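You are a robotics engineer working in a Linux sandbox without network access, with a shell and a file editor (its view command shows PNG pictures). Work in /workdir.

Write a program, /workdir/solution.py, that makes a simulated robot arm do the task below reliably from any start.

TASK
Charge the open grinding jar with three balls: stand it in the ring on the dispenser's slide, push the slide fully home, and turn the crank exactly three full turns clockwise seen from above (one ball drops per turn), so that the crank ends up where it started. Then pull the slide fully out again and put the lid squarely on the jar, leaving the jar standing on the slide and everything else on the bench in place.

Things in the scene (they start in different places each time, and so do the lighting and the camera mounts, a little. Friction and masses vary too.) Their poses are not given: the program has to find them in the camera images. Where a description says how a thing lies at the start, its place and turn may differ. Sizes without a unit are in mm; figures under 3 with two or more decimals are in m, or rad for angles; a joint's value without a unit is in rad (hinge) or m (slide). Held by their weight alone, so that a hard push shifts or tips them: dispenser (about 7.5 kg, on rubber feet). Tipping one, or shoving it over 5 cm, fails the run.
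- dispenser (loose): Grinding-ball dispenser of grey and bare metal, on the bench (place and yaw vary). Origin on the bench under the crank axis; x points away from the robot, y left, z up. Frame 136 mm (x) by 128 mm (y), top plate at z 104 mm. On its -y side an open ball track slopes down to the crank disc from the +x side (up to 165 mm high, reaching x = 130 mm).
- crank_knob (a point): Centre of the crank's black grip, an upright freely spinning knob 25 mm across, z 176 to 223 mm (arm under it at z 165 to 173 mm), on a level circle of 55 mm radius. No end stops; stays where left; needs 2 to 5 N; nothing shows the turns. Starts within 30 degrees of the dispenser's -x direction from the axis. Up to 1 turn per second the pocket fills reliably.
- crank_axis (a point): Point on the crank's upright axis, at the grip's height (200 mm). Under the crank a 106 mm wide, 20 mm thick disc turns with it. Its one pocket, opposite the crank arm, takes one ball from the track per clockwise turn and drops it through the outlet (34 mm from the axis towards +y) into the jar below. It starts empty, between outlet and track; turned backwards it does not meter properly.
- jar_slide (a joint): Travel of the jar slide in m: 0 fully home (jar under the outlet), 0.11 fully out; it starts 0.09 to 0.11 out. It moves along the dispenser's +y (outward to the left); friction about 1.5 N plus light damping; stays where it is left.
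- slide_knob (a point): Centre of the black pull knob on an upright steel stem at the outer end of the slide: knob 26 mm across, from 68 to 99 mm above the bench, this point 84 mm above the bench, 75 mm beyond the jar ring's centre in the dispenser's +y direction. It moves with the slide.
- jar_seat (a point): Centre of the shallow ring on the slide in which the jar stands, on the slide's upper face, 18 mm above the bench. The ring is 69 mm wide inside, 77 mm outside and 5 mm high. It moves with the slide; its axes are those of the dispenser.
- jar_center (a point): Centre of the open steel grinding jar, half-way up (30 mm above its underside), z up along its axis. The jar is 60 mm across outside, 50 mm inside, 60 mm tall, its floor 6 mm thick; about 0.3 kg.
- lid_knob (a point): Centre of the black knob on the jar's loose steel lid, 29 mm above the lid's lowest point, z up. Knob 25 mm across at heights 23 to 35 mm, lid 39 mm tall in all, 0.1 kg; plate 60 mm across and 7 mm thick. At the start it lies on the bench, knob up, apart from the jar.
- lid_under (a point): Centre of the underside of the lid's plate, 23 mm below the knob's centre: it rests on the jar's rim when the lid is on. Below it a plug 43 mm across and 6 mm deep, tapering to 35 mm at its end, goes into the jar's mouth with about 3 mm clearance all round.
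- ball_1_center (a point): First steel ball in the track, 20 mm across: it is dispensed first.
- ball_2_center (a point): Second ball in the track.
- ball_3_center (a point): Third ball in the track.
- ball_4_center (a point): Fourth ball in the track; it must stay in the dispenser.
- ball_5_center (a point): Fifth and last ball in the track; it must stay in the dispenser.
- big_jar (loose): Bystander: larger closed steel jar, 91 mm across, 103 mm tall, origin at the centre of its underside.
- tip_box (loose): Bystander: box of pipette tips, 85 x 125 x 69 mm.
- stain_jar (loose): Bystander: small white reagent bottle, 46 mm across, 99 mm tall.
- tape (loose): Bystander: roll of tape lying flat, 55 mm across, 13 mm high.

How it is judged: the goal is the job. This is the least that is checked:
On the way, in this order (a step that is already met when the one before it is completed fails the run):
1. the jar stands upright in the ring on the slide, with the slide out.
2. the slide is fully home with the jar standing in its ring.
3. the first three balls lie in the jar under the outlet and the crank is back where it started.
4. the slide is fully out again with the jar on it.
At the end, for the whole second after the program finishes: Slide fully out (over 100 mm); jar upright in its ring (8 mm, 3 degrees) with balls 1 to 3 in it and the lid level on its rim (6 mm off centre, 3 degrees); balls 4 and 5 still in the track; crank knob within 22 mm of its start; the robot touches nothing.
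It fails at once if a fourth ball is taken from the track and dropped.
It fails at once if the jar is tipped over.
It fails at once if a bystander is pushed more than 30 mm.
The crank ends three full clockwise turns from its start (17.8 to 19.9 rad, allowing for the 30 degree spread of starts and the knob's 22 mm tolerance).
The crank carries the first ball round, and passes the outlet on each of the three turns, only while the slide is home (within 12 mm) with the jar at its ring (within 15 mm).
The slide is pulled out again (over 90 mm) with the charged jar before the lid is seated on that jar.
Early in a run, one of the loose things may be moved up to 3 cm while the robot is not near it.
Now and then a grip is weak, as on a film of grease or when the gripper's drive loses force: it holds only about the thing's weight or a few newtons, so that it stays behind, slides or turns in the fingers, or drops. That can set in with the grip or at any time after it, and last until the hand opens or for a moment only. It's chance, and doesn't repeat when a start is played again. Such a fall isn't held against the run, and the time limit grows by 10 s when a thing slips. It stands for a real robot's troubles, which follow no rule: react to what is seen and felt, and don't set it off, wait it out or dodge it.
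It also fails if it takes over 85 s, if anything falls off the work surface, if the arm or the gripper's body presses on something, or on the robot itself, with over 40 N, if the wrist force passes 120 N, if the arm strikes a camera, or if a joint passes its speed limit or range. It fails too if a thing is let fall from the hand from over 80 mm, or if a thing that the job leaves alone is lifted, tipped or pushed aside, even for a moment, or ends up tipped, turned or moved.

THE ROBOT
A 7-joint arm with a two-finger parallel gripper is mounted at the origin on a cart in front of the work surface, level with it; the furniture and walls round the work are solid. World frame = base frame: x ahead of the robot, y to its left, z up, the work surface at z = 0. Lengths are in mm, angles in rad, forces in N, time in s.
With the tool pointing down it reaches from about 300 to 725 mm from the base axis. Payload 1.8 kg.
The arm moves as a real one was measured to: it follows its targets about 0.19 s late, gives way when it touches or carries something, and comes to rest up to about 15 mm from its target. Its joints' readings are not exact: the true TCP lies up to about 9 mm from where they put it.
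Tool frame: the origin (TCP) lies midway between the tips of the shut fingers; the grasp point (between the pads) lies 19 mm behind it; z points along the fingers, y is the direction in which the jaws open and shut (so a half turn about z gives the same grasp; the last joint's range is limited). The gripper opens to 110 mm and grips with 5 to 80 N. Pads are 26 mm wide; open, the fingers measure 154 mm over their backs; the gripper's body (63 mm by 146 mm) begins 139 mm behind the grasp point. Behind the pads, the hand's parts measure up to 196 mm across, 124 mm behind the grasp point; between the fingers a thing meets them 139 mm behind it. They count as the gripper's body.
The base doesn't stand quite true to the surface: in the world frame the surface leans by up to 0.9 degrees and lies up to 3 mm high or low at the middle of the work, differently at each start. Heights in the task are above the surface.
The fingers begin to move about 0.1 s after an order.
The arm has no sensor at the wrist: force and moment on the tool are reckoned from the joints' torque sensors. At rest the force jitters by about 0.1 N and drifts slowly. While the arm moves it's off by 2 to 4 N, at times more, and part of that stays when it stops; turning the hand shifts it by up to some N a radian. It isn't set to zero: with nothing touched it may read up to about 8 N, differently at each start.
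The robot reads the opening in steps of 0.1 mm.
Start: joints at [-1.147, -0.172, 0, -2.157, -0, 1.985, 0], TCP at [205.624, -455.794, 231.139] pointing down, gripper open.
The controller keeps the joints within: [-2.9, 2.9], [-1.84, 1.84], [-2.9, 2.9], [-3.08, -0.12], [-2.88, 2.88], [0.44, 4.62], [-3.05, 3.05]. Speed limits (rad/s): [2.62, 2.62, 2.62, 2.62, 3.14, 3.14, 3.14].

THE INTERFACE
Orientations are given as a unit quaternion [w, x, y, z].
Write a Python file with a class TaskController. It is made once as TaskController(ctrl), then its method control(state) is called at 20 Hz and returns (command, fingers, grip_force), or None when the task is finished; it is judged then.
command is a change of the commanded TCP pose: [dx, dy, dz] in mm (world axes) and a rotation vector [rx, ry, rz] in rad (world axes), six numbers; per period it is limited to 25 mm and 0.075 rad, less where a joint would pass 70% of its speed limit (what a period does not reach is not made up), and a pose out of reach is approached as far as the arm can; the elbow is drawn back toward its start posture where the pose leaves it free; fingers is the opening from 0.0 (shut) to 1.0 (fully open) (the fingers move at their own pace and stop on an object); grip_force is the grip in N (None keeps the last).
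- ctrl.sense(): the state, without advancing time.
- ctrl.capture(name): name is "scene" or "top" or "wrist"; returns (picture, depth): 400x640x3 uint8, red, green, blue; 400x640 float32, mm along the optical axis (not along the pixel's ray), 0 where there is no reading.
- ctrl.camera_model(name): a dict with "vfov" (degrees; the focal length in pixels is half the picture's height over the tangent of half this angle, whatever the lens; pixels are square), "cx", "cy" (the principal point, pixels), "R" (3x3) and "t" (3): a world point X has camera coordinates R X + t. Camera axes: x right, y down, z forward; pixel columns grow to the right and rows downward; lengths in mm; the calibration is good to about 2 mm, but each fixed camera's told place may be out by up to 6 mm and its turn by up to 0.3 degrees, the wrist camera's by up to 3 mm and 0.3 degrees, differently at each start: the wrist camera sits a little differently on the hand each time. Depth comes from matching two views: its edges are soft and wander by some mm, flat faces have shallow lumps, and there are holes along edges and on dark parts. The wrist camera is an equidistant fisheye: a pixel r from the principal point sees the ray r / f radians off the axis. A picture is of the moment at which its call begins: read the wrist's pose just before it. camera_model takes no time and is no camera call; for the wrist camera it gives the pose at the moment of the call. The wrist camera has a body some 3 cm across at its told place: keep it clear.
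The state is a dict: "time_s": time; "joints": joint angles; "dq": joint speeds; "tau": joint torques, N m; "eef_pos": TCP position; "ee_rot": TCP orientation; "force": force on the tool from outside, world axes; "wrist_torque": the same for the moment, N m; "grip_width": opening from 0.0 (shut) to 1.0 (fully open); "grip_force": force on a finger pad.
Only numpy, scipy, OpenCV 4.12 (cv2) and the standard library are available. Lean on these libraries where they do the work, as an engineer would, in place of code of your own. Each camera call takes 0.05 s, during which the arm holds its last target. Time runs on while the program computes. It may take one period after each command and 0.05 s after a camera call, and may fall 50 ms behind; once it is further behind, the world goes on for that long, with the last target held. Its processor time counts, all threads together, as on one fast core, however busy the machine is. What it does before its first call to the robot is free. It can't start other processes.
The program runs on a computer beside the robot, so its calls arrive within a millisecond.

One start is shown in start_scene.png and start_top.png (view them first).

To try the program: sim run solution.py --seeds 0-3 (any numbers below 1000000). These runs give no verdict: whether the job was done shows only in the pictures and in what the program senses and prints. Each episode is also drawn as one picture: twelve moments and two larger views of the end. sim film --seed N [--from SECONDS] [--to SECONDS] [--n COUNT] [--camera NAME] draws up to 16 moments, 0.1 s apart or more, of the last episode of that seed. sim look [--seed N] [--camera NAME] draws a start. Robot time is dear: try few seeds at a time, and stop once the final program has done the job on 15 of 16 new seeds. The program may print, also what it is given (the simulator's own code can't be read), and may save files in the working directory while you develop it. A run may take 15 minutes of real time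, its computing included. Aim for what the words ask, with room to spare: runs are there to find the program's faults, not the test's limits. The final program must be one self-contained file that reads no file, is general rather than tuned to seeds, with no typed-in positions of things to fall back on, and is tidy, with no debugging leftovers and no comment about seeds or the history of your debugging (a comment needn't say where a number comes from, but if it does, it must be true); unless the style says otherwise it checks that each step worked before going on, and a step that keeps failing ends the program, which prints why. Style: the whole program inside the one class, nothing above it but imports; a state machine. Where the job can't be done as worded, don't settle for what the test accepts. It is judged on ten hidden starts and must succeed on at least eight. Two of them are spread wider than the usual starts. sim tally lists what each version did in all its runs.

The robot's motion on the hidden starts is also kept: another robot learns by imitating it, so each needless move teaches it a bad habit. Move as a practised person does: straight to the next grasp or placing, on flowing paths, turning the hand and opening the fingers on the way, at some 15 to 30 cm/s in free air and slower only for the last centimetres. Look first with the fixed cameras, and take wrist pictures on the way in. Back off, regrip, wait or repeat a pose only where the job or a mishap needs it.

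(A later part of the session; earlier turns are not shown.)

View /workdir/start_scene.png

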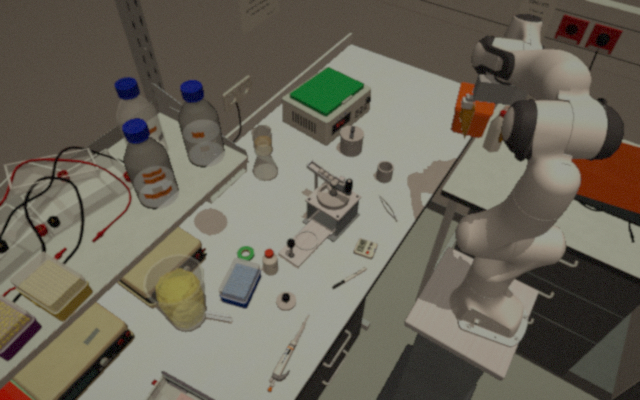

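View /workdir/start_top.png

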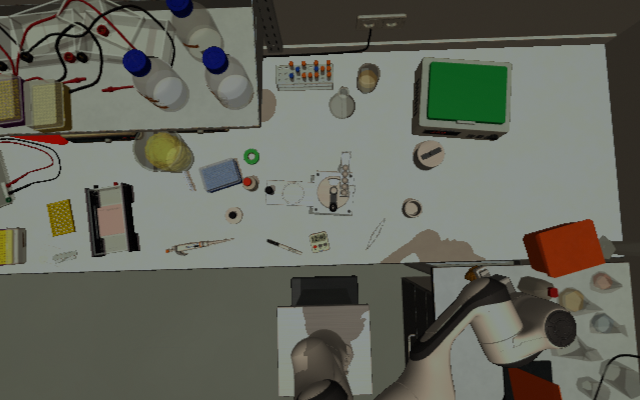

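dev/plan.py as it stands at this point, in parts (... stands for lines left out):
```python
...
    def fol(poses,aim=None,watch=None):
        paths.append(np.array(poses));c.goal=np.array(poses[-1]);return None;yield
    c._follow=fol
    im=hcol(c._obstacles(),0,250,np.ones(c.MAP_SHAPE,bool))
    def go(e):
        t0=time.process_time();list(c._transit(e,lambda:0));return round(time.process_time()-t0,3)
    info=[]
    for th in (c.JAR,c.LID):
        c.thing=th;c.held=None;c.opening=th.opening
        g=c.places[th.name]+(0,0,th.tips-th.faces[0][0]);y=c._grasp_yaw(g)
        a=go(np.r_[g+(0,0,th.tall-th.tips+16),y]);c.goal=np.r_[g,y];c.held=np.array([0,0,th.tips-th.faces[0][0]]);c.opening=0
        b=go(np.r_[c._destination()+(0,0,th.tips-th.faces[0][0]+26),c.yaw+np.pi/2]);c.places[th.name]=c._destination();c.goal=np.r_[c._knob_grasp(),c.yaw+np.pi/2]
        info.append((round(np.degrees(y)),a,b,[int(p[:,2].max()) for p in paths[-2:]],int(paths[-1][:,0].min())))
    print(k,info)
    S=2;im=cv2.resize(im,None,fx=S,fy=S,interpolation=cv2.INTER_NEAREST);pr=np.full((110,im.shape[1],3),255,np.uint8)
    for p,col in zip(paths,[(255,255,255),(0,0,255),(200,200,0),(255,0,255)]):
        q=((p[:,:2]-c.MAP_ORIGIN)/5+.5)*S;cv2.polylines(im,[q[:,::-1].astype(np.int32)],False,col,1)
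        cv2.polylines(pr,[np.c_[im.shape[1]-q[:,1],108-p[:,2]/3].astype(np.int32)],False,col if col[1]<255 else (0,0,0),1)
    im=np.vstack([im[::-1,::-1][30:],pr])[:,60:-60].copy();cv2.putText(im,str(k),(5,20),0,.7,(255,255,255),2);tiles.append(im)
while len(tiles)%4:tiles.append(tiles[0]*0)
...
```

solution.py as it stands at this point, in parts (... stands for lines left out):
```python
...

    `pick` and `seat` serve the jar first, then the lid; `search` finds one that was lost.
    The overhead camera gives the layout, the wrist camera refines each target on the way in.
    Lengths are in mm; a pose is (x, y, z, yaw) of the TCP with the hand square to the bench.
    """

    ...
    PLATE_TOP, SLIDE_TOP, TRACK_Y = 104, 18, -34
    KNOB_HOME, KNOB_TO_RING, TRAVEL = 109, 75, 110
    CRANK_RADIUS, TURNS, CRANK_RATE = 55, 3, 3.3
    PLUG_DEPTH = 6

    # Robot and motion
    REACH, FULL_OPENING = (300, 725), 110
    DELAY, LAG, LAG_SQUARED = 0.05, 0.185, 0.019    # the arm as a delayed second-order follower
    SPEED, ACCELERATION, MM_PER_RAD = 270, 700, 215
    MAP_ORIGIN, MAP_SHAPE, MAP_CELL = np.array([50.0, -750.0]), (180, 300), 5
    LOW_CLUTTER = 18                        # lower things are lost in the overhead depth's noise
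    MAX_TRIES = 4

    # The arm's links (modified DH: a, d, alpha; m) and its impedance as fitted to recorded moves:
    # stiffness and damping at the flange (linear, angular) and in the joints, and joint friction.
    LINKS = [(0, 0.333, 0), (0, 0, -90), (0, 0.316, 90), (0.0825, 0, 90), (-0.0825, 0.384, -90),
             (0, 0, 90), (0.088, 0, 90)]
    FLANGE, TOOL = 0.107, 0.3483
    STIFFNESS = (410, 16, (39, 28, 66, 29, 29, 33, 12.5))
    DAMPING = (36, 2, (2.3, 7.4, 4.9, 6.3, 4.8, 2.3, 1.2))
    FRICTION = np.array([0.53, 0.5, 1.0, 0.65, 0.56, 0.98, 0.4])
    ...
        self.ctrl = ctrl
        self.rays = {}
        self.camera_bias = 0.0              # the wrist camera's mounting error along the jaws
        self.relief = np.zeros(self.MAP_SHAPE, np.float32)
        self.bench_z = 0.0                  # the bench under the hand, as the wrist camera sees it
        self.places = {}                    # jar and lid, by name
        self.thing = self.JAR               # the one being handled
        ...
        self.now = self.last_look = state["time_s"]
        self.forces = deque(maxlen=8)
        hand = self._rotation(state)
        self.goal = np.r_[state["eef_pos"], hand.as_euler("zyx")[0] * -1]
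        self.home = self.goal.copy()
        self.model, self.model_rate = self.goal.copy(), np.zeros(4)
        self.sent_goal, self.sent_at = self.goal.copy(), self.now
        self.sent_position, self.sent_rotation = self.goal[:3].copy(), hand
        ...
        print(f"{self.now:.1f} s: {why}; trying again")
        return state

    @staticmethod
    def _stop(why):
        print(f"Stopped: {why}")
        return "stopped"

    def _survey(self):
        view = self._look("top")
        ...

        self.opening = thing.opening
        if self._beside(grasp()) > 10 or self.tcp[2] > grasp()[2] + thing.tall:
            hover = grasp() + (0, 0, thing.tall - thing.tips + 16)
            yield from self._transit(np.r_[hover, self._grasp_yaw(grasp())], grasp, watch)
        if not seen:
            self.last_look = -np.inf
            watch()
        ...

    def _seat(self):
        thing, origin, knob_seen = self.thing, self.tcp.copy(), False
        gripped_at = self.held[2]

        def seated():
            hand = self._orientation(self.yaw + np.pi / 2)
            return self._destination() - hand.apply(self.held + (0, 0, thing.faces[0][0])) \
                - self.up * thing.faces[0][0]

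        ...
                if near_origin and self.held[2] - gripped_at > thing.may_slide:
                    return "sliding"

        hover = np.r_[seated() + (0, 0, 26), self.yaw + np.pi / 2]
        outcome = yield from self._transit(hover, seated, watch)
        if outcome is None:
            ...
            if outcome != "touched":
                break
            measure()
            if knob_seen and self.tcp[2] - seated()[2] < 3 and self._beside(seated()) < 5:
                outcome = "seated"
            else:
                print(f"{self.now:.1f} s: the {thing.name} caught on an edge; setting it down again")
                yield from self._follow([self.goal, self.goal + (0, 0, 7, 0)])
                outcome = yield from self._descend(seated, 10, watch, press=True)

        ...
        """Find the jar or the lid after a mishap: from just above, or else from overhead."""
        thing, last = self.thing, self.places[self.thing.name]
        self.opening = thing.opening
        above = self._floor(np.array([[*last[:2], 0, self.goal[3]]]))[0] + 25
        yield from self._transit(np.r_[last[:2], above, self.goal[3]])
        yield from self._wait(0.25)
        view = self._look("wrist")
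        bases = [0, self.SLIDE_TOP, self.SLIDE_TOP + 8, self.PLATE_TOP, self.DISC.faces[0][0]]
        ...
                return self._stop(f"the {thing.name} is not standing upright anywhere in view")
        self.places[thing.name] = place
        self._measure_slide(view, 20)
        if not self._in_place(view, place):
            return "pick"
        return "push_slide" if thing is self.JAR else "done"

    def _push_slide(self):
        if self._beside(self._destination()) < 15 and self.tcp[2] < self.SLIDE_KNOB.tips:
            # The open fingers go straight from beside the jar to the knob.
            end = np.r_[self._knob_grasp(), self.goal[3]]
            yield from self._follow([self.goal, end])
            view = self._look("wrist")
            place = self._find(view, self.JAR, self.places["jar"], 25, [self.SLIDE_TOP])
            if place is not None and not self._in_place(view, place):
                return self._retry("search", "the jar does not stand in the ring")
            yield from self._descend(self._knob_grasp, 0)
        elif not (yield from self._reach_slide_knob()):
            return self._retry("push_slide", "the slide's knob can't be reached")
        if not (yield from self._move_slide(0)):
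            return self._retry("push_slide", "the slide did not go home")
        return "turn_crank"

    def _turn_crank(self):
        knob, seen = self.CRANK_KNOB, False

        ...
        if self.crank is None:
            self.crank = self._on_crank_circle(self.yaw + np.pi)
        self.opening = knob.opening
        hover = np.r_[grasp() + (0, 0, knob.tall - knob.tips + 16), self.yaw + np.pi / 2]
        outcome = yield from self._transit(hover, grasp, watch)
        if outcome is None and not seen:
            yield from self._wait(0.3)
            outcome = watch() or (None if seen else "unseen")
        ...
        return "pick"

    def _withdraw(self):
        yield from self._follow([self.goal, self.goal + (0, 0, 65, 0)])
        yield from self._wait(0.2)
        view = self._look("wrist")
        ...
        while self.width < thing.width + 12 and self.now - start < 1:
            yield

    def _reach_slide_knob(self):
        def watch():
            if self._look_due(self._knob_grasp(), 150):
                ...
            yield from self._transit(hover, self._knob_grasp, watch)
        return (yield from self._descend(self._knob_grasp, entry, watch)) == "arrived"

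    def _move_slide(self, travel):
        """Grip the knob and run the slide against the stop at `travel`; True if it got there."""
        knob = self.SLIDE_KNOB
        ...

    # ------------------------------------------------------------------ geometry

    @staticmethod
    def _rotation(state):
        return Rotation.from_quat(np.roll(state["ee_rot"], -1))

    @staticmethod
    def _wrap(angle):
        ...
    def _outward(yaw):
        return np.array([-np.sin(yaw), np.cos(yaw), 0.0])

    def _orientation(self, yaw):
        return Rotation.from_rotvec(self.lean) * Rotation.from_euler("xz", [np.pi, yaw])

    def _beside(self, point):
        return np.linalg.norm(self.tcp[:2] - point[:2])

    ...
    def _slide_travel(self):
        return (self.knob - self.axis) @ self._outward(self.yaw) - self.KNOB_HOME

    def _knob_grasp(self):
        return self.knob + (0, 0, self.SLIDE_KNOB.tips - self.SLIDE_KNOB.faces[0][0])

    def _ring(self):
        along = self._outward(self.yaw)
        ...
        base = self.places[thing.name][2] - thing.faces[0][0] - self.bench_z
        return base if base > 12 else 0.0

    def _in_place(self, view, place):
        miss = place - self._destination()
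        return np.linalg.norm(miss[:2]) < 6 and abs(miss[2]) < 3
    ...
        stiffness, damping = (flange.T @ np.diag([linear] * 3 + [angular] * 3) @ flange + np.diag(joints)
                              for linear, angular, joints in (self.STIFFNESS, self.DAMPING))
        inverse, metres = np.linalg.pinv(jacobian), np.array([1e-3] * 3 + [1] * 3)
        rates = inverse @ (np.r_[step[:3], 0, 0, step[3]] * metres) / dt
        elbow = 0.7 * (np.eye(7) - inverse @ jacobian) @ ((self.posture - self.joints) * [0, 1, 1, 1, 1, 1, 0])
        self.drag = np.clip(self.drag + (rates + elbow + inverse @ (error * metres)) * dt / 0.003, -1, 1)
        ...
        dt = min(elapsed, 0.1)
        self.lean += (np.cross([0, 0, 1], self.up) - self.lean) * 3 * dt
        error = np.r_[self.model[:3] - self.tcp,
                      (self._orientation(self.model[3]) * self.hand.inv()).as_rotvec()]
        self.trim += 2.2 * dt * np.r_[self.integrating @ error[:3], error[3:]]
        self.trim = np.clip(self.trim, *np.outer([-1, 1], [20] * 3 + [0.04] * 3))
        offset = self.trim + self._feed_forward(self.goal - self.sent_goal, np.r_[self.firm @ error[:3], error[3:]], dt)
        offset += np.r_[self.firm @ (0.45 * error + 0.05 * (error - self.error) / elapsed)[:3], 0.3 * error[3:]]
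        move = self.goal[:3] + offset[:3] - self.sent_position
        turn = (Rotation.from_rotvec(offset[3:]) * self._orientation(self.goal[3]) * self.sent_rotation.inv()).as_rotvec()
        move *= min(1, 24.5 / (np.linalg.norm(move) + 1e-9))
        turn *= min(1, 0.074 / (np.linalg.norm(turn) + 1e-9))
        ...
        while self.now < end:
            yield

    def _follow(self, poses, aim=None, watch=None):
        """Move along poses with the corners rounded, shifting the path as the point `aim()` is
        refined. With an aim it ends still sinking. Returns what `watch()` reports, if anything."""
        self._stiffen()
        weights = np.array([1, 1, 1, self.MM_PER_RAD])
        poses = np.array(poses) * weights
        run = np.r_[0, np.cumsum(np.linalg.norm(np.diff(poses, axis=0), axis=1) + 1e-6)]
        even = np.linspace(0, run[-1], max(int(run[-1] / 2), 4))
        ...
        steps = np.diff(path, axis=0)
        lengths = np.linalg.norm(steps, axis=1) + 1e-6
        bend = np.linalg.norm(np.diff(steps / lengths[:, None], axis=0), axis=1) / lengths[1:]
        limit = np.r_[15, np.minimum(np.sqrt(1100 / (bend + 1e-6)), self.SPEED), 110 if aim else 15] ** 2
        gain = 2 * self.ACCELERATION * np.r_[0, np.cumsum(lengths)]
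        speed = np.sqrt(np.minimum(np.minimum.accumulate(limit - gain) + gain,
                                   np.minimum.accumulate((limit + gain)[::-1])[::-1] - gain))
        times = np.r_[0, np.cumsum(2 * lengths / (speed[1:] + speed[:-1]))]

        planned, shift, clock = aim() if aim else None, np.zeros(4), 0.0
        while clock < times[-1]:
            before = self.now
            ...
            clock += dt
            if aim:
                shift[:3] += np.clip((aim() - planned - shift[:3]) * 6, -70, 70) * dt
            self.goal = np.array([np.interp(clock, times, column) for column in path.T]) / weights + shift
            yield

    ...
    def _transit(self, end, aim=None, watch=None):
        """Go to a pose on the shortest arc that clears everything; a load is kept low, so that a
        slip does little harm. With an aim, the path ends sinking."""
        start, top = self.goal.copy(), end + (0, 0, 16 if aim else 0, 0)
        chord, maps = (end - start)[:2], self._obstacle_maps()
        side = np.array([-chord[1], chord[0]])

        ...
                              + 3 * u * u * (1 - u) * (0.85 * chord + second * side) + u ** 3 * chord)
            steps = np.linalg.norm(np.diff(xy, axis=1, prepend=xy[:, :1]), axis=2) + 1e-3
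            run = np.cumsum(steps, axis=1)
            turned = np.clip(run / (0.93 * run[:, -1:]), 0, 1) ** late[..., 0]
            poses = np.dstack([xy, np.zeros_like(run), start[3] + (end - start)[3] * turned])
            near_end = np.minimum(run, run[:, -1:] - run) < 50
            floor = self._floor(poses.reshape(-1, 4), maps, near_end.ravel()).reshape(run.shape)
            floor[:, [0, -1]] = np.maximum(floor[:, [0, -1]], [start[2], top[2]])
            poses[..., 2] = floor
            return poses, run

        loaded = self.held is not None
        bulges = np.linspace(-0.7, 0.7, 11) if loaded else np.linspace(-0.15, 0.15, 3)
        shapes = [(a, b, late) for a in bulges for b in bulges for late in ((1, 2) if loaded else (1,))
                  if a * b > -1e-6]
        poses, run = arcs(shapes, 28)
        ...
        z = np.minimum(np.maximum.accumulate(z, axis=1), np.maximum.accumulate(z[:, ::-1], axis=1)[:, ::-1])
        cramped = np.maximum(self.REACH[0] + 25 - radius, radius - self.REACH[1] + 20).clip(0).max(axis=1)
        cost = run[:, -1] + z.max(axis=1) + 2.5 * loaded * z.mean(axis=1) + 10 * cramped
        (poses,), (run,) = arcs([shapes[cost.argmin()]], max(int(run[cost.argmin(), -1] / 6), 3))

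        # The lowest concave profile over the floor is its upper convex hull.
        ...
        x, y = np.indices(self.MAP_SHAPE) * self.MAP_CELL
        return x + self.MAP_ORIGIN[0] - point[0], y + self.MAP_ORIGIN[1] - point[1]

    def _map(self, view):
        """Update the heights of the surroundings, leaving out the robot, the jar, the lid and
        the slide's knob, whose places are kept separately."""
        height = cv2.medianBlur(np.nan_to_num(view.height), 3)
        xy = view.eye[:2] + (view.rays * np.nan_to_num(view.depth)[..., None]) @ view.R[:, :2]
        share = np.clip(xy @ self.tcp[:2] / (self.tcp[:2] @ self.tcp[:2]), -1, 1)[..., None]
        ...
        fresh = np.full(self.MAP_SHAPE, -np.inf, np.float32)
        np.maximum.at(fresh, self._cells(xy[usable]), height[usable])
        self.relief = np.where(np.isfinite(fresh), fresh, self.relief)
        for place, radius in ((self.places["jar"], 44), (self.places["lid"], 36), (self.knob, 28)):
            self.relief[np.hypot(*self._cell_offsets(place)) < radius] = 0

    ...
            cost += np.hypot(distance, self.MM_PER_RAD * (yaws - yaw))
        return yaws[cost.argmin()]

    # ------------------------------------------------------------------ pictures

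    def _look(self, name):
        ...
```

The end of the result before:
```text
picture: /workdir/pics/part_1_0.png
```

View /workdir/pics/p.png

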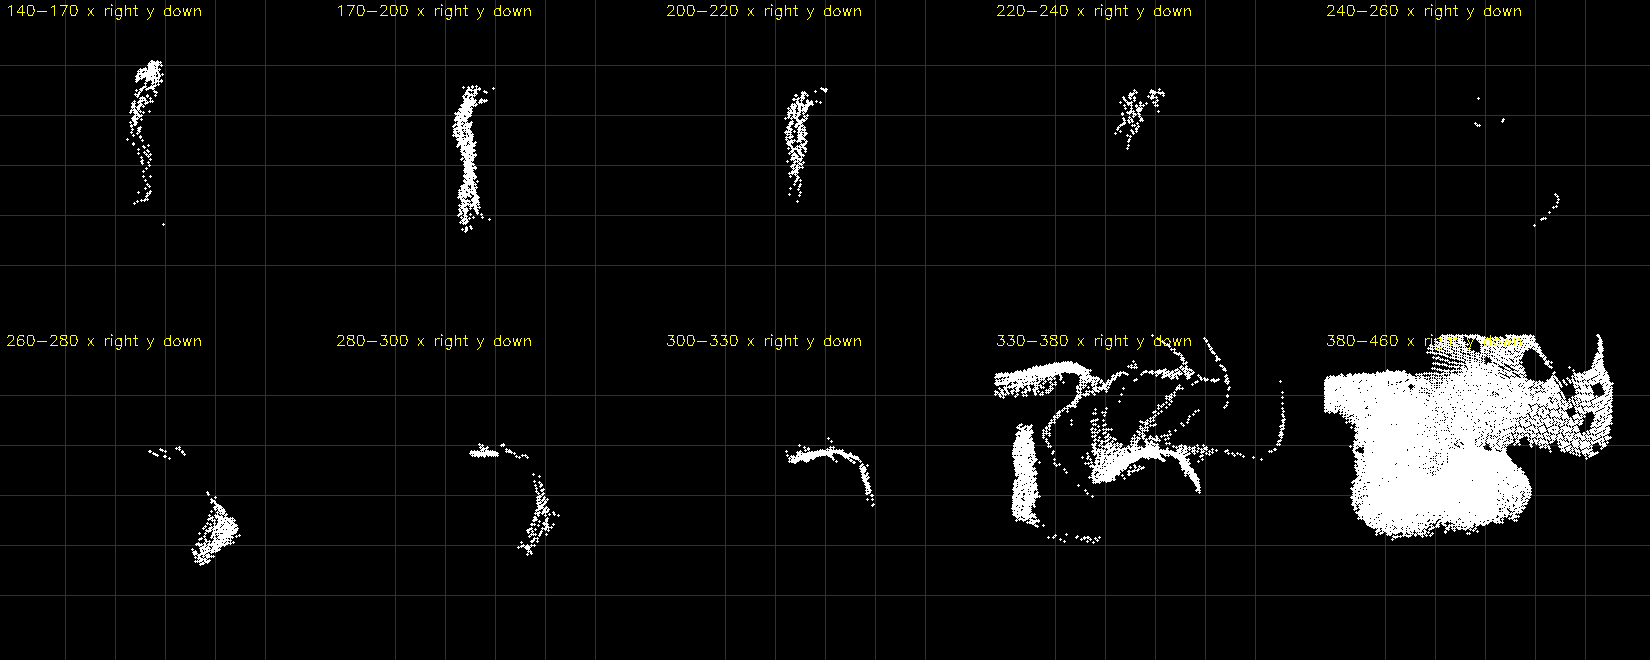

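```bash
cd /workdir; python3 - <<'E'
s=open('solution.py').read()
def rep(a,b,n=1):
    global s
    assert s.count(a)>=1,a
    s=s.replace(a,b)
def sec(a,b,new):
    global s
    i=s.index(a);j=s.index(b,i);s=s[:i]+new+s[j:]
rep("a pose is (x, y, z, yaw) of the TCP with the hand square to the bench.","a pose is the TCP's (x, y, z), the hand's yaw, and its tilt towards the\n    robot from square to the bench.")
rep("    SPEED, ACCELERATION, MM_PER_RAD = 270, 700, 215\n","    SPEED, ACCELERATION = 270, 700\n    POSE_SCALE = np.array([1, 1, 1, 215, 350])      # path length per unit of each pose entry\n")
rep("    MAX_TRIES = 4\n","    OVERHEAD = 280                          # higher things are shelves: the hand keeps clear of them\n    MAX_TRIES = 4\n")
rep('hand.as_euler("zyx")[0] * -1]','hand.as_euler("xyz")[2], 0]')
rep("self.goal.copy(), np.zeros(4)","self.goal.copy(), np.zeros(5)")
rep('''    def _orientation(self, yaw):
        return Rotation.from_rotvec(self.lean) * Rotation.from_euler("xz", [np.pi, yaw])
''','''    def _orientation(self, yaw, tilt):
        return Rotation.from_rotvec(self.lean) * Rotation.from_euler("xzy", [np.pi, yaw, -tilt])
''')
rep("self._orientation(self.model[3])","self._orientation(*self.model[3:])")
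rep("self._orientation(self.goal[3])","self._orientation(*self.goal[3:])")
rep("np.r_[step[:3], 0, 0, step[3]]","np.r_[step[:3], 0, -step[4], step[3]]")
rep("        weights = np.array([1, 1, 1, self.MM_PER_RAD])\n        poses = np.array(poses) * weights","        poses = np.array(poses) * self.POSE_SCALE")
rep("aim() if aim else None, np.zeros(4), 0.0","aim() if aim else None, np.zeros(5), 0.0")
rep("for column in path.T]) / weights + shift","for column in path.T]) / self.POSE_SCALE + shift")
rep("self.goal + (0, 0, 7, 0)","self._raised(self.goal, 7)")
rep("self.goal + (0, 0, 65, 0)","self._raised(self.goal, self.WITHDRAWAL)")
rep("    PLUG_DEPTH = 6\n","    PLUG_DEPTH = 6\n    WITHDRAWAL = 55                         # how far the hand rises from the lid at the end\n")
rep("    def _beside(self, point):",'''    @staticmethod
    def _raised(pose, height):
        return np.r_[pose[:2], pose[2] + height, pose[3:]]

    def _beside(self, point):''')
rep('''            hover = grasp() + (0, 0, thing.tall - thing.tips + 16)
            yield from self._transit(np.r_[hover, self._grasp_yaw(grasp())], grasp, watch)
''','''            hover = self._raised(grasp(), thing.tall - thing.tips + 16)
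            seat_yaw = self._seating_attitude()[0]
            attitude = self._attitude(thing, [grasp(), self._raised(hover, 16)], np.arange(-180, 91, 7.5), [0],
                                      [(self.goal[3], self._beside(hover)),
                                       (seat_yaw, np.linalg.norm(hover - self._destination()))])
            yield from self._transit(np.r_[hover, attitude], grasp, watch)
''')
rep('''        gripped_at = self.held[2]

        def seated():
            hand = self._orientation(self.yaw + np.pi / 2)
''','''        gripped_at, attitude = self.held[2], self._seating_attitude()

        def seated():
            hand = self._orientation(*attitude)
''')
rep("np.r_[seated() + (0, 0, 26), self.yaw + np.pi / 2]","np.r_[self._raised(seated(), 26), attitude]")
rep("if knob_seen and self.tcp[2] - seated()[2] < 3","if self.tcp[2] - seated()[2] < 3")
rep('''        above = self._floor(np.array([[*last[:2], 0, self.goal[3]]]))[0] + 25
        yield from self._transit(np.r_[last[:2], above, self.goal[3]])
''','''        pose = np.r_[last[:2], 0, self.goal[3:]]
        yield from self._transit(self._raised(pose, self._floor(pose[None], self._obstacles())[0] + 25))
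''')
sec("    def _push_slide(self):","    def _turn_crank(self):",'''    def _push_slide(self):
        beside_jar = self._beside(self._destination()) < 15 and self.tcp[2] < self.SLIDE_KNOB.tips
        if not (yield from self._reach_slide_knob(sideways=beside_jar)):
            return self._retry("push_slide", "the slide's knob can't be reached")
        view = self._look("wrist")
        place = self._find(view, self.JAR, self._destination(), 25, [self.SLIDE_TOP])
        if place is not None and not self._in_place(place):
            self.places["jar"] = place
            return self._retry("pick", "the jar does not stand in the ring")
        if not (yield from self._move_slide(0)):
            return self._retry("push_slide", "the slide did not go home")
        return "turn_crank"

''')
rep("self._in_place(view, place)","self._in_place(place)")
rep("def _in_place(self, view, place)","def _in_place(self, place)")
rep('''        hover = np.r_[grasp() + (0, 0, knob.tall - knob.tips + 16), self.yaw + np.pi / 2]
        outcome = yield from self._transit(hover, grasp, watch)
''','''        circle = [self._on_crank_circle(a) + grasp() - self.crank for a in np.arange(8) * np.pi / 4]
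        attitude = self._attitude(knob, circle, np.arange(-90, 46, 15), [0], [(self.goal[3], 100)], low=False)
        hover = np.r_[self._raised(grasp(), knob.tall - knob.tips + 16), attitude]
        outcome = yield from self._transit(hover, grasp, watch)
''')
sec("    def _reach_slide_knob(self):","    def _move_slide(",'''    def _reach_slide_knob(self, sideways=False):
        """Bring the open fingers round the knob: straight from beside the jar if the jaws lie
        across the slide, or else from above."""
        def grasp():
            return self._knob_grasp(attitude[1])

        def watch():
            if self._look_due(grasp(), 150):
                self._measure_slide(self._look("wrist"), 25)

        knob, aligned = self.SLIDE_KNOB, self.yaw + np.pi / 2
        entry = knob.tall - knob.tips + 6
        out = self._knob_grasp() + self._outward(self.yaw) * (self.TRAVEL - self._slide_travel())
        attitude = self._attitude(knob, [out, self._raised(out, entry + 26)], [0, 10, 20, 30], [0, 5, 10, 15],
                                  [(aligned, 0)])
        if sideways and max(abs(self.goal[3] - aligned), abs(attitude[0] - aligned), attitude[1]) < 0.1:
            yield from self._follow([self.goal, np.r_[grasp(), attitude]], speed=170)
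            self.opening = knob.opening
            return (yield from self._descend(grasp, 0)) == "arrived"
        if not sideways:
            self.opening = knob.opening
        if self._beside(grasp()) > 8 or self.tcp[2] > knob.tall + 20:
            yield from self._transit(np.r_[self._raised(grasp(), entry + 10), attitude], grasp, watch)
        self.opening = knob.opening
        return (yield from self._descend(grasp, entry, watch)) == "arrived"

''')
rep("def _follow(self, poses, aim=None, watch=None):","def _follow(self, poses, aim=None, watch=None, speed=SPEED):")
rep("np.sqrt(1100 / (bend + 1e-6)), self.SPEED)","np.sqrt(1100 / (bend + 1e-6)), speed)")
rep("        speed = np.sqrt(np.minimum(np.minimum.accumulate(limit - gain) + gain,\n                                   np","        speeds = np.sqrt(np.minimum(np.minimum.accumulate(limit - gain) + gain,\n                                    np")
rep("(speed[1:] + speed[:-1])","(speeds[1:] + speeds[:-1])")
rep('''    def _knob_grasp(self):
        return self.knob + (0, 0, self.SLIDE_KNOB.tips - self.SLIDE_KNOB.faces[0][0])
''','''    def _knob_grasp(self, tilt=0.0):
        return self.knob + (12 * np.sin(tilt), 0, self.SLIDE_KNOB.tips - self.SLIDE_KNOB.faces[0][0])
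''')
rep("start, top = self.goal.copy(), end + (0, 0, 16 if aim else 0, 0)\n        chord, maps = (end - start)[:2], self._obstacle_maps()","start, top = self.goal.copy(), self._raised(end, 16 if aim else 0)\n        chord, relief = (end - start)[:2], self._obstacles(self.thing if self.held is not None else None)")
rep('''            turned = np.clip(run / (0.93 * run[:, -1:]), 0, 1) ** late[..., 0]
            poses = np.dstack([xy, np.zeros_like(run), start[3] + (end - start)[3] * turned])
            near_end = np.minimum(run, run[:, -1:] - run) < 50
            floor = self._floor(poses.reshape(-1, 4), maps, near_end.ravel()).reshape(run.shape)
''','''            turned = np.clip(run / (0.93 * run[:, -1:]), 0, 1)[..., None]
            turned = turned - late * turned * (1 - turned)
            poses = np.dstack([xy, np.zeros_like(run), start[3:] + (end - start)[3:] * turned])
            near_end = np.minimum(run, run[:, -1:] - run) < 50
            floor = self._floor(poses.reshape(-1, 5), relief, near_end.ravel()).reshape(run.shape)
''')
sec("        shapes = [(a, b, late)","        (poses,), (run,) = arcs",'''        shapes = np.array([(a, b, late) for a in bulges for b in bulges for late in (0, 1, -1) if a * b > -1e-6])
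        poses, run = arcs(shapes, 36)
        z, radius = poses[..., 2], np.linalg.norm(poses[..., :2], axis=2)
        z[:] = np.minimum(np.maximum.accumulate(z, axis=1), np.maximum.accumulate(z[:, ::-1], axis=1)[:, ::-1])
        cramped = np.maximum(self.REACH[0] + 25 - radius, radius - self.REACH[1] + 20).clip(0).max(axis=1)
        cost = (run[:, -1] + z.max(axis=1) + loaded * (z.max(axis=1) + 2 * z.mean(axis=1)) + 10 * cramped
                + 5 * np.abs(shapes[:, 2]) + self._crowding(poses[:, ::2]).mean(axis=1))
''')
sec("    def _map(self, view):","        height = cv2.medianBlur",'''    def _map(self, view):
        """Update the heights of the surroundings. The robot is left out, and so are the dispenser,
        the jar and the lid, which `_obstacles` draws sharply where they are known to be."""
''')
sec("        for place, radius in ((self.places","    # ------------------------------------------------------------------ pictures",'''        known = cv2.dilate((self._known_parts() > 30).astype(np.uint8), np.ones((7, 7))) > 0
        self.relief[known & (self.relief < self.OVERHEAD)] = 0
        self.shelves = np.where(self.relief > self.OVERHEAD, self.relief, 0)
        self.shelves *= cv2.dilate(cv2.erode(self.shelves, np.ones((2, 2))), np.ones((5, 5))) > 0

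    def _known_parts(self, without=None):
        """The heights of the dispenser, the jar and the lid on the map's grid."""
        x, y = self._cell_offsets(self.axis)
        u, v = x * np.cos(self.yaw) + y * np.sin(self.yaw), y * np.cos(self.yaw) - x * np.sin(self.yaw)
        parts = [((np.abs(u) < 68) & (np.abs(v) < 64), self.PLATE_TOP),
                 (np.hypot(u, v) < 53, self.DISC.faces[0][0]),
                 ((np.abs(u - 60) < 72) & (np.abs(v - self.TRACK_Y) < 16), 165),      # track
                 ((np.abs(u - 15) < 14) & (np.abs(v + 60) < 14), 155),                # its bracket
                 ((np.abs(u) < 42) & (v > 0) & (v < self.KNOB_HOME + self._slide_travel() + 14), 26),
                 (np.hypot(u, v) < 16, 180)]                                          # crank hub
        if self.crank is None:              # anywhere it may start
            parts.append(((np.hypot(u, v) < 68) & (u < -35) & (np.abs(v) < 41), self.CRANK_KNOB.tall))
        round_things = [(self.SLIDE_KNOB, self.knob, 14, 0), (self.CRANK_KNOB, self.crank, 14, 0)]
        round_things += [(thing, self.places[thing.name], 31, self._base(thing)) for thing in (self.JAR, self.LID)]
        parts += [(np.hypot(*self._cell_offsets(place)) < radius, base + thing.tall)
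                  for thing, place, radius, base in round_things if place is not None and thing is not without]
        return np.max([area * np.float32(height) for area, height in parts], axis=0)

    def _obstacles(self, without=None):
        """The heights of everything that the hand passes over."""
        surroundings = np.where(self.relief < self.OVERHEAD, self.relief, 0)
        return np.maximum(surroundings, self._known_parts(without)).clip(self.LOW_CLUTTER)

    def _widened(self, heights, margin):
        size = 2 * round(margin / self.MAP_CELL) + 1
        return cv2.dilate(heights, cv2.getStructuringElement(cv2.MORPH_ELLIPSE, (size, size)))

    def _placed(self, poses, points):
        """Map cells and heights above the TCP of hand points (x, y, height) at each pose."""
        x, y, h = np.array(points, np.float32).T
        poses = poses.astype(np.float32)[..., None]
        yaw, tilt = poses[..., 3, :], poses[..., 4, :]
        ahead, left = x * np.cos(yaw) + y * np.sin(yaw), x * np.sin(yaw) - y * np.cos(yaw)
        xy = np.stack([poses[..., 0, :] + ahead - h * tilt, poses[..., 1, :] + left], axis=-1)
        return self._cells(xy), h + ahead * tilt

    @staticmethod
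    def _underside(opening):
        """Points on the underside of the fingers, the gripper's body and the camera."""
        return [(x, y, height) for xs, half_y, count, height in (
            ((-13, 13), opening / 2 + 22, 7, 0), ((-13, 13), opening / 2 + 32, 2, 40),
            ((-14, 14), opening / 2 + 43, 2, 90), ((-32, 0, 32), 75, 6, 150), ((60, 100), 45, 4, 195))
            for x in xs for y in np.linspace(-half_y, half_y, count)]

    def _floor(self, poses, relief, near_end=True):
        """The lowest safe TCP height at each pose; the margin is smaller near a path's ends."""
        points = self._underside(self.opening or self.thing.width)
        if self.held is not None:
            bottom = -self.held[2] - self.thing.faces[0][0]
            points += [(r * np.cos(a), r * np.sin(a), bottom) for r, count in ((10, 3), (30, 10))
                       for a in np.arange(count) * 2 * np.pi / count]
        cells, height = self._placed(poses, points)
        tight, wide = ((self._widened(relief, margin)[cells] - height).max(axis=1) for margin in (10, 20))
        return np.where(near_end, tight, wide) + self.bench_z + 20

    def _crowding(self, poses, relief=None, opening=0):
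        """A cost for each pose that grows as the wrist nears a shelf, or the hand the `relief`."""
        ceiling = np.percentile(self.shelves[self.shelves > 0], 10) - 25 if self.shelves.any() else np.inf
        x, y, bottom, top = np.array(self.UPPER_HAND).T
        cells, height = self._placed(poses, np.c_[x, y, top])
        height = height + poses[..., 2:3] - self.bench_z
        if relief is not None:
            low_cells, low_height = self._placed(poses, self._underside(opening))
            low_height = np.maximum(low_height + poses[..., 2:3] - self.bench_z - 8, self.LOW_CLUTTER + 6)
        cost = np.zeros(poses.shape[:-1])
        for margin, weight in ((0, 3000), (10, 1000), (20, 300), (30, 60)):
            hits = (height > ceiling) & (height - top + bottom < self._widened(self.shelves, margin)[cells] + 15)
            cost += weight * hits.any(axis=-1)
            if relief is not None:
                cost += weight * (self._widened(relief, margin)[low_cells] > low_height).any(axis=-1)
        return cost

    def _attitude(self, thing, points, turns, tilts, neighbours, low=True):
        """The yaw and tilt for working on a thing at `points`: room round the hand first, then the
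        least turning from the (yaw, distance) of the moves before and after. `turns` are the
        degrees it may differ from jaws across the slide, `tilts` the degrees it may lean."""
        options = np.radians([(turn + 90, tilt) for turn in turns for tilt in tilts]) + (self.yaw, 0)
        options = options[np.abs(options[:, 0] - np.arctan2(points[0][1], points[0][0])) < self.LAST_JOINT]
        poses = np.array([[np.r_[point, option] for point in points] for option in options])
        cost = self._crowding(poses, self._obstacles(thing) if low else None, thing.opening).max(axis=1)
        cost += self.POSE_SCALE[4] * options[:, 1]
        for yaw, distance in neighbours:
            cost += np.hypot(distance + 50, self.POSE_SCALE[3] * (options[:, 0] - yaw))
        return options[cost.argmin()]

    def _seating_attitude(self):
        thing = self.thing
        seat = self._raised(self._destination(), thing.tips - thing.faces[0][0])
        turns = np.arange(-40, 41, 10) if thing is self.JAR else np.arange(-90, 91, 10)
        return self._attitude(thing, [seat, self._raised(seat, self.WITHDRAWAL)], turns, [0],
                              [(self.yaw + np.pi / 2, 0)] * 2)

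''')
rep("    FLANGE, TOOL = 0.107, 0.3483\n","    FLANGE, TOOL = 0.107, 0.3483\n")
rep("    REACH, FULL_OPENING = (300, 725), 110\n",'''    REACH, FULL_OPENING, LAST_JOINT = (300, 725), 110, 2.7
    # Upright edges (x, y, bottom, top above the TCP) of the gripper's body, the camera, the lug on
    # the last link, and the wrist
    UPPER_HAND = ([(x, y, 150, 238) for x in (-32, 32) for y in (-74, 0, 74)]
                  + [(97, y, 200, 240) for y in (-35, 35)]
                  + [(80, 40, 250, 295), (64, 64, 250, 295), (40, 80, 250, 295)]
                  + [(48 * np.cos(a), 48 * np.sin(a), 238, 450) for a in np.arange(8) * np.pi / 4])
''')
rep("        self.relief = np.zeros(self.MAP_SHAPE, np.float32)\n","        self.relief = self.shelves = np.zeros(self.MAP_SHAPE, np.float32)\n")
open('solution.py','w').write(s)
s=open('dev/plan.py').read()
a=s.index("    for th in (c.JAR");b=s.index("    print(k,info)")
s=s[:a]+'''    for th in (c.JAR,c.LID):
        c.thing=th;c.held=None;c.opening=th.opening
        g=c.places[th.name]+(0,0,th.tips-th.faces[0][0]);hov=c._raised(g,th.tall-th.tips+16);t0=time.process_time();sa=c._seating_attitude()
        y=c._attitude(th,[g,c._raised(hov,16)],np.arange(-180,91,7.5),[0],[(c.goal[3],np.linalg.norm(c.goal[:2]-g[:2])),(sa[0],np.linalg.norm(hov-c._destination()))]);t0=round(time.process_time()-t0,3)
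        a=go(np.r_[hov,y]);c.goal=np.r_[g,y];c.held=np.array([0,0,th.tips-th.faces[0][0]]);c.opening=0
        b=go(np.r_[c._destination()+(0,0,th.tips-th.faces[0][0]+26),sa]);c.places[th.name]=c._destination()
        out=c._knob_grasp()+c._outward(c.yaw)*(110-c._slide_travel());ka=c._attitude(c.SLIDE_KNOB,[out,c._raised(out,57)],[0,10,20,30],[0,5,10,15],[(c.yaw+np.pi/2,0)]);c.goal=np.r_[out,ka]
        rel=lambda a:round(np.degrees(a[0]-c.yaw)-90)
        info.append('%s pick %d seat %d z%s xmin %d crowd %s cpu %s'%(th.name,rel(y),rel(sa),[int(p[:,2].max()) for p in paths[-2:]],paths[-1][:,0].min(),[int(c._crowding(p).max()) for p in paths[-2:]],(t0,a,b)))
    info.append((rel(ka),round(np.degrees(ka[1]))))
'''+s[b:]
s=s.replace("im=hcol(c._obstacles(),","im=hcol(np.maximum(c._obstacles(),c.shelves),")
open('dev/plan.py','w').write(s)
E
OMP_NUM_THREADS=1 python3 dev/plan.py "[0,1,3,5,6,11,15,19,24,26,28,31,45,73,85,88,95,60,92,51]"
```

View /workdir/pics/p.png

```text
0 ['jar pick -90 seat 0 z[231, 124] xmin 322 crowd [0, 0] cpu (0.014, 0.008, 0.034)', 'lid pick 0 seat 0 z[119, 132] xmin 421 crowd [0, 0] cpu (0.011, 0.008, 0.027)', (0, 0)]
1 ['jar pick -90 seat 0 z[231, 203] xmin 334 crowd [0, 0] cpu (0.012, 0.008, 0.029)', 'lid pick -15 seat 0 z[119, 132] xmin 452 crowd [0, 0] cpu (0.012, 0.008, 0.029)', (0, 0)]
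3 ['jar pick -90 seat 0 z[231, 153] xmin 350 crowd [0, 0] cpu (0.011, 0.008, 0.028)', 'lid pick 0 seat 0 z[119, 132] xmin 484 crowd [0, 0] cpu (0.01, 0.008, 0.028)', (0, 0)]
5 ['jar pick -30 seat 0 z[231, 207] xmin 511 crowd [0, 0] cpu (0.011, 0.008, 0.028)', 'lid pick 0 seat 0 z[119, 132] xmin 420 crowd [0, 0] cpu (0.01, 0.008, 0.028)', (0, 0)]
6 ['jar pick -105 seat 0 z[231, 124] xmin 331 crowd [0, 0] cpu (0.012, 0.009, 0.04)', 'lid pick 0 seat 0 z[119, 137] xmin 525 crowd [0, 0] cpu (0.012, 0.009, 0.031)', (0, 0)]
11 ['jar pick -75 seat 0 z[231, 82] xmin 434 crowd [0, 0] cpu (0.011, 0.008, 0.028)', 'lid pick 0 seat 0 z[200, 203] xmin 311 crowd [0, 0] cpu (0.01, 0.008, 0.028)', (0, 0)]
15 ['jar pick -90 seat 20 z[231, 82] xmin 431 crowd [0, 0] cpu (0.011, 0.008, 0.027)', 'lid pick 15 seat 40 z[120, 132] xmin 477 crowd [0, 360] cpu (0.011, 0.008, 0.029)', (0, 5)]
19 ['jar pick -120 seat 0 z[243, 119] xmin 499 crowd [4360, 360] cpu (0.011, 0.008, 0.029)', 'lid pick 0 seat 0 z[200, 142] xmin 367 crowd [0, 0] cpu (0.01, 0.008, 0.028)', (0, 0)]
24 ['jar pick -37 seat 0 z[231, 82] xmin 366 crowd [0, 0] cpu (0.011, 0.008, 0.027)', 'lid pick 0 seat 0 z[185, 185] xmin 491 crowd [0, 0] cpu (0.011, 0.008, 0.027)', (0, 0)]
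26 ['jar pick -90 seat 0 z[231, 84] xmin 417 crowd [0, 0] cpu (0.011, 0.008, 0.028)', 'lid pick 0 seat 0 z[121, 132] xmin 444 crowd [0, 0] cpu (0.01, 0.008, 0.028)', (0, 10)]
28 ['jar pick -180 seat 0 z[231, 82] xmin 449 crowd [360, 0] cpu (0.011, 0.008, 0.026)', 'lid pick 0 seat 0 z[243, 132] xmin 380 crowd [0, 0] cpu (0.011, 0.008, 0.027)', (0, 0)]
31 ['jar pick -98 seat 0 z[231, 82] xmin 549 crowd [360, 0] cpu (0.011, 0.008, 0.027)', 'lid pick 0 seat 0 z[246, 132] xmin 441 crowd [0, 0] cpu (0.01, 0.008, 0.028)', (0, 10)]
45 ['jar pick -45 seat 0 z[231, 82] xmin 405 crowd [0, 0] cpu (0.011, 0.008, 0.026)', 'lid pick 45 seat 0 z[204, 153] xmin 448 crowd [0, 0] cpu (0.01, 0.008, 0.027)', (0, 10)]
73 ['jar pick -60 seat 0 z[243, 82] xmin 445 crowd [0, 0] cpu (0.011, 0.008, 0.026)', 'lid pick 0 seat 0 z[243, 153] xmin 325 crowd [0, 0] cpu (0.011, 0.008, 0.028)', (0, 0)]
85 ['jar pick -75 seat -40 z[231, 102] xmin 474 crowd [0, 4360] cpu (0.011, 0.008, 0.028)', 'lid pick -60 seat 30 z[249, 132] xmin 471 crowd [0, 360] cpu (0.01, 0.008, 0.027)', (0, 15)]
88 ['jar pick -112 seat -30 z[231, 203] xmin 407 crowd [0, 4360] cpu (0.011, 0.008, 0.029)', 'lid pick 30 seat 50 z[123, 132] xmin 539 crowd [0, 360] cpu (0.011, 0.008, 0.027)', (0, 15)]
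95 ['jar pick -52 seat 30 z[231, 82] xmin 516 crowd [0, 360] cpu (0.012, 0.008, 0.026)', 'lid pick 15 seat 30 z[248, 132] xmin 436 crowd [0, 360] cpu (0.011, 0.008, 0.027)', (0, 15)]
60 ['jar pick 8 seat 0 z[231, 119] xmin 535 crowd [0, 0] cpu (0.011, 0.008, 0.026)', 'lid pick -15 seat 0 z[243, 132] xmin 440 crowd [0, 0] cpu (0.01, 0.008, 0.026)', (0, 0)]
92 ['jar pick -37 seat 0 z[243, 82] xmin 472 crowd [0, 0] cpu (0.011, 0.009, 0.025)', 'lid pick 0 seat 0 z[243, 132] xmin 360 crowd [0, 0] cpu (0.011, 0.008, 0.025)', (0, 0)]
51 ['jar pick -37 seat 10 z[231, 82] xmin 455 crowd [0, 60] cpu (0.011, 0.008, 0.025)', 'lid pick 15 seat 10 z[246, 142] xmin 400 crowd [0, 60] cpu (0.01, 0.008, 0.026)', (20, 5)]
```

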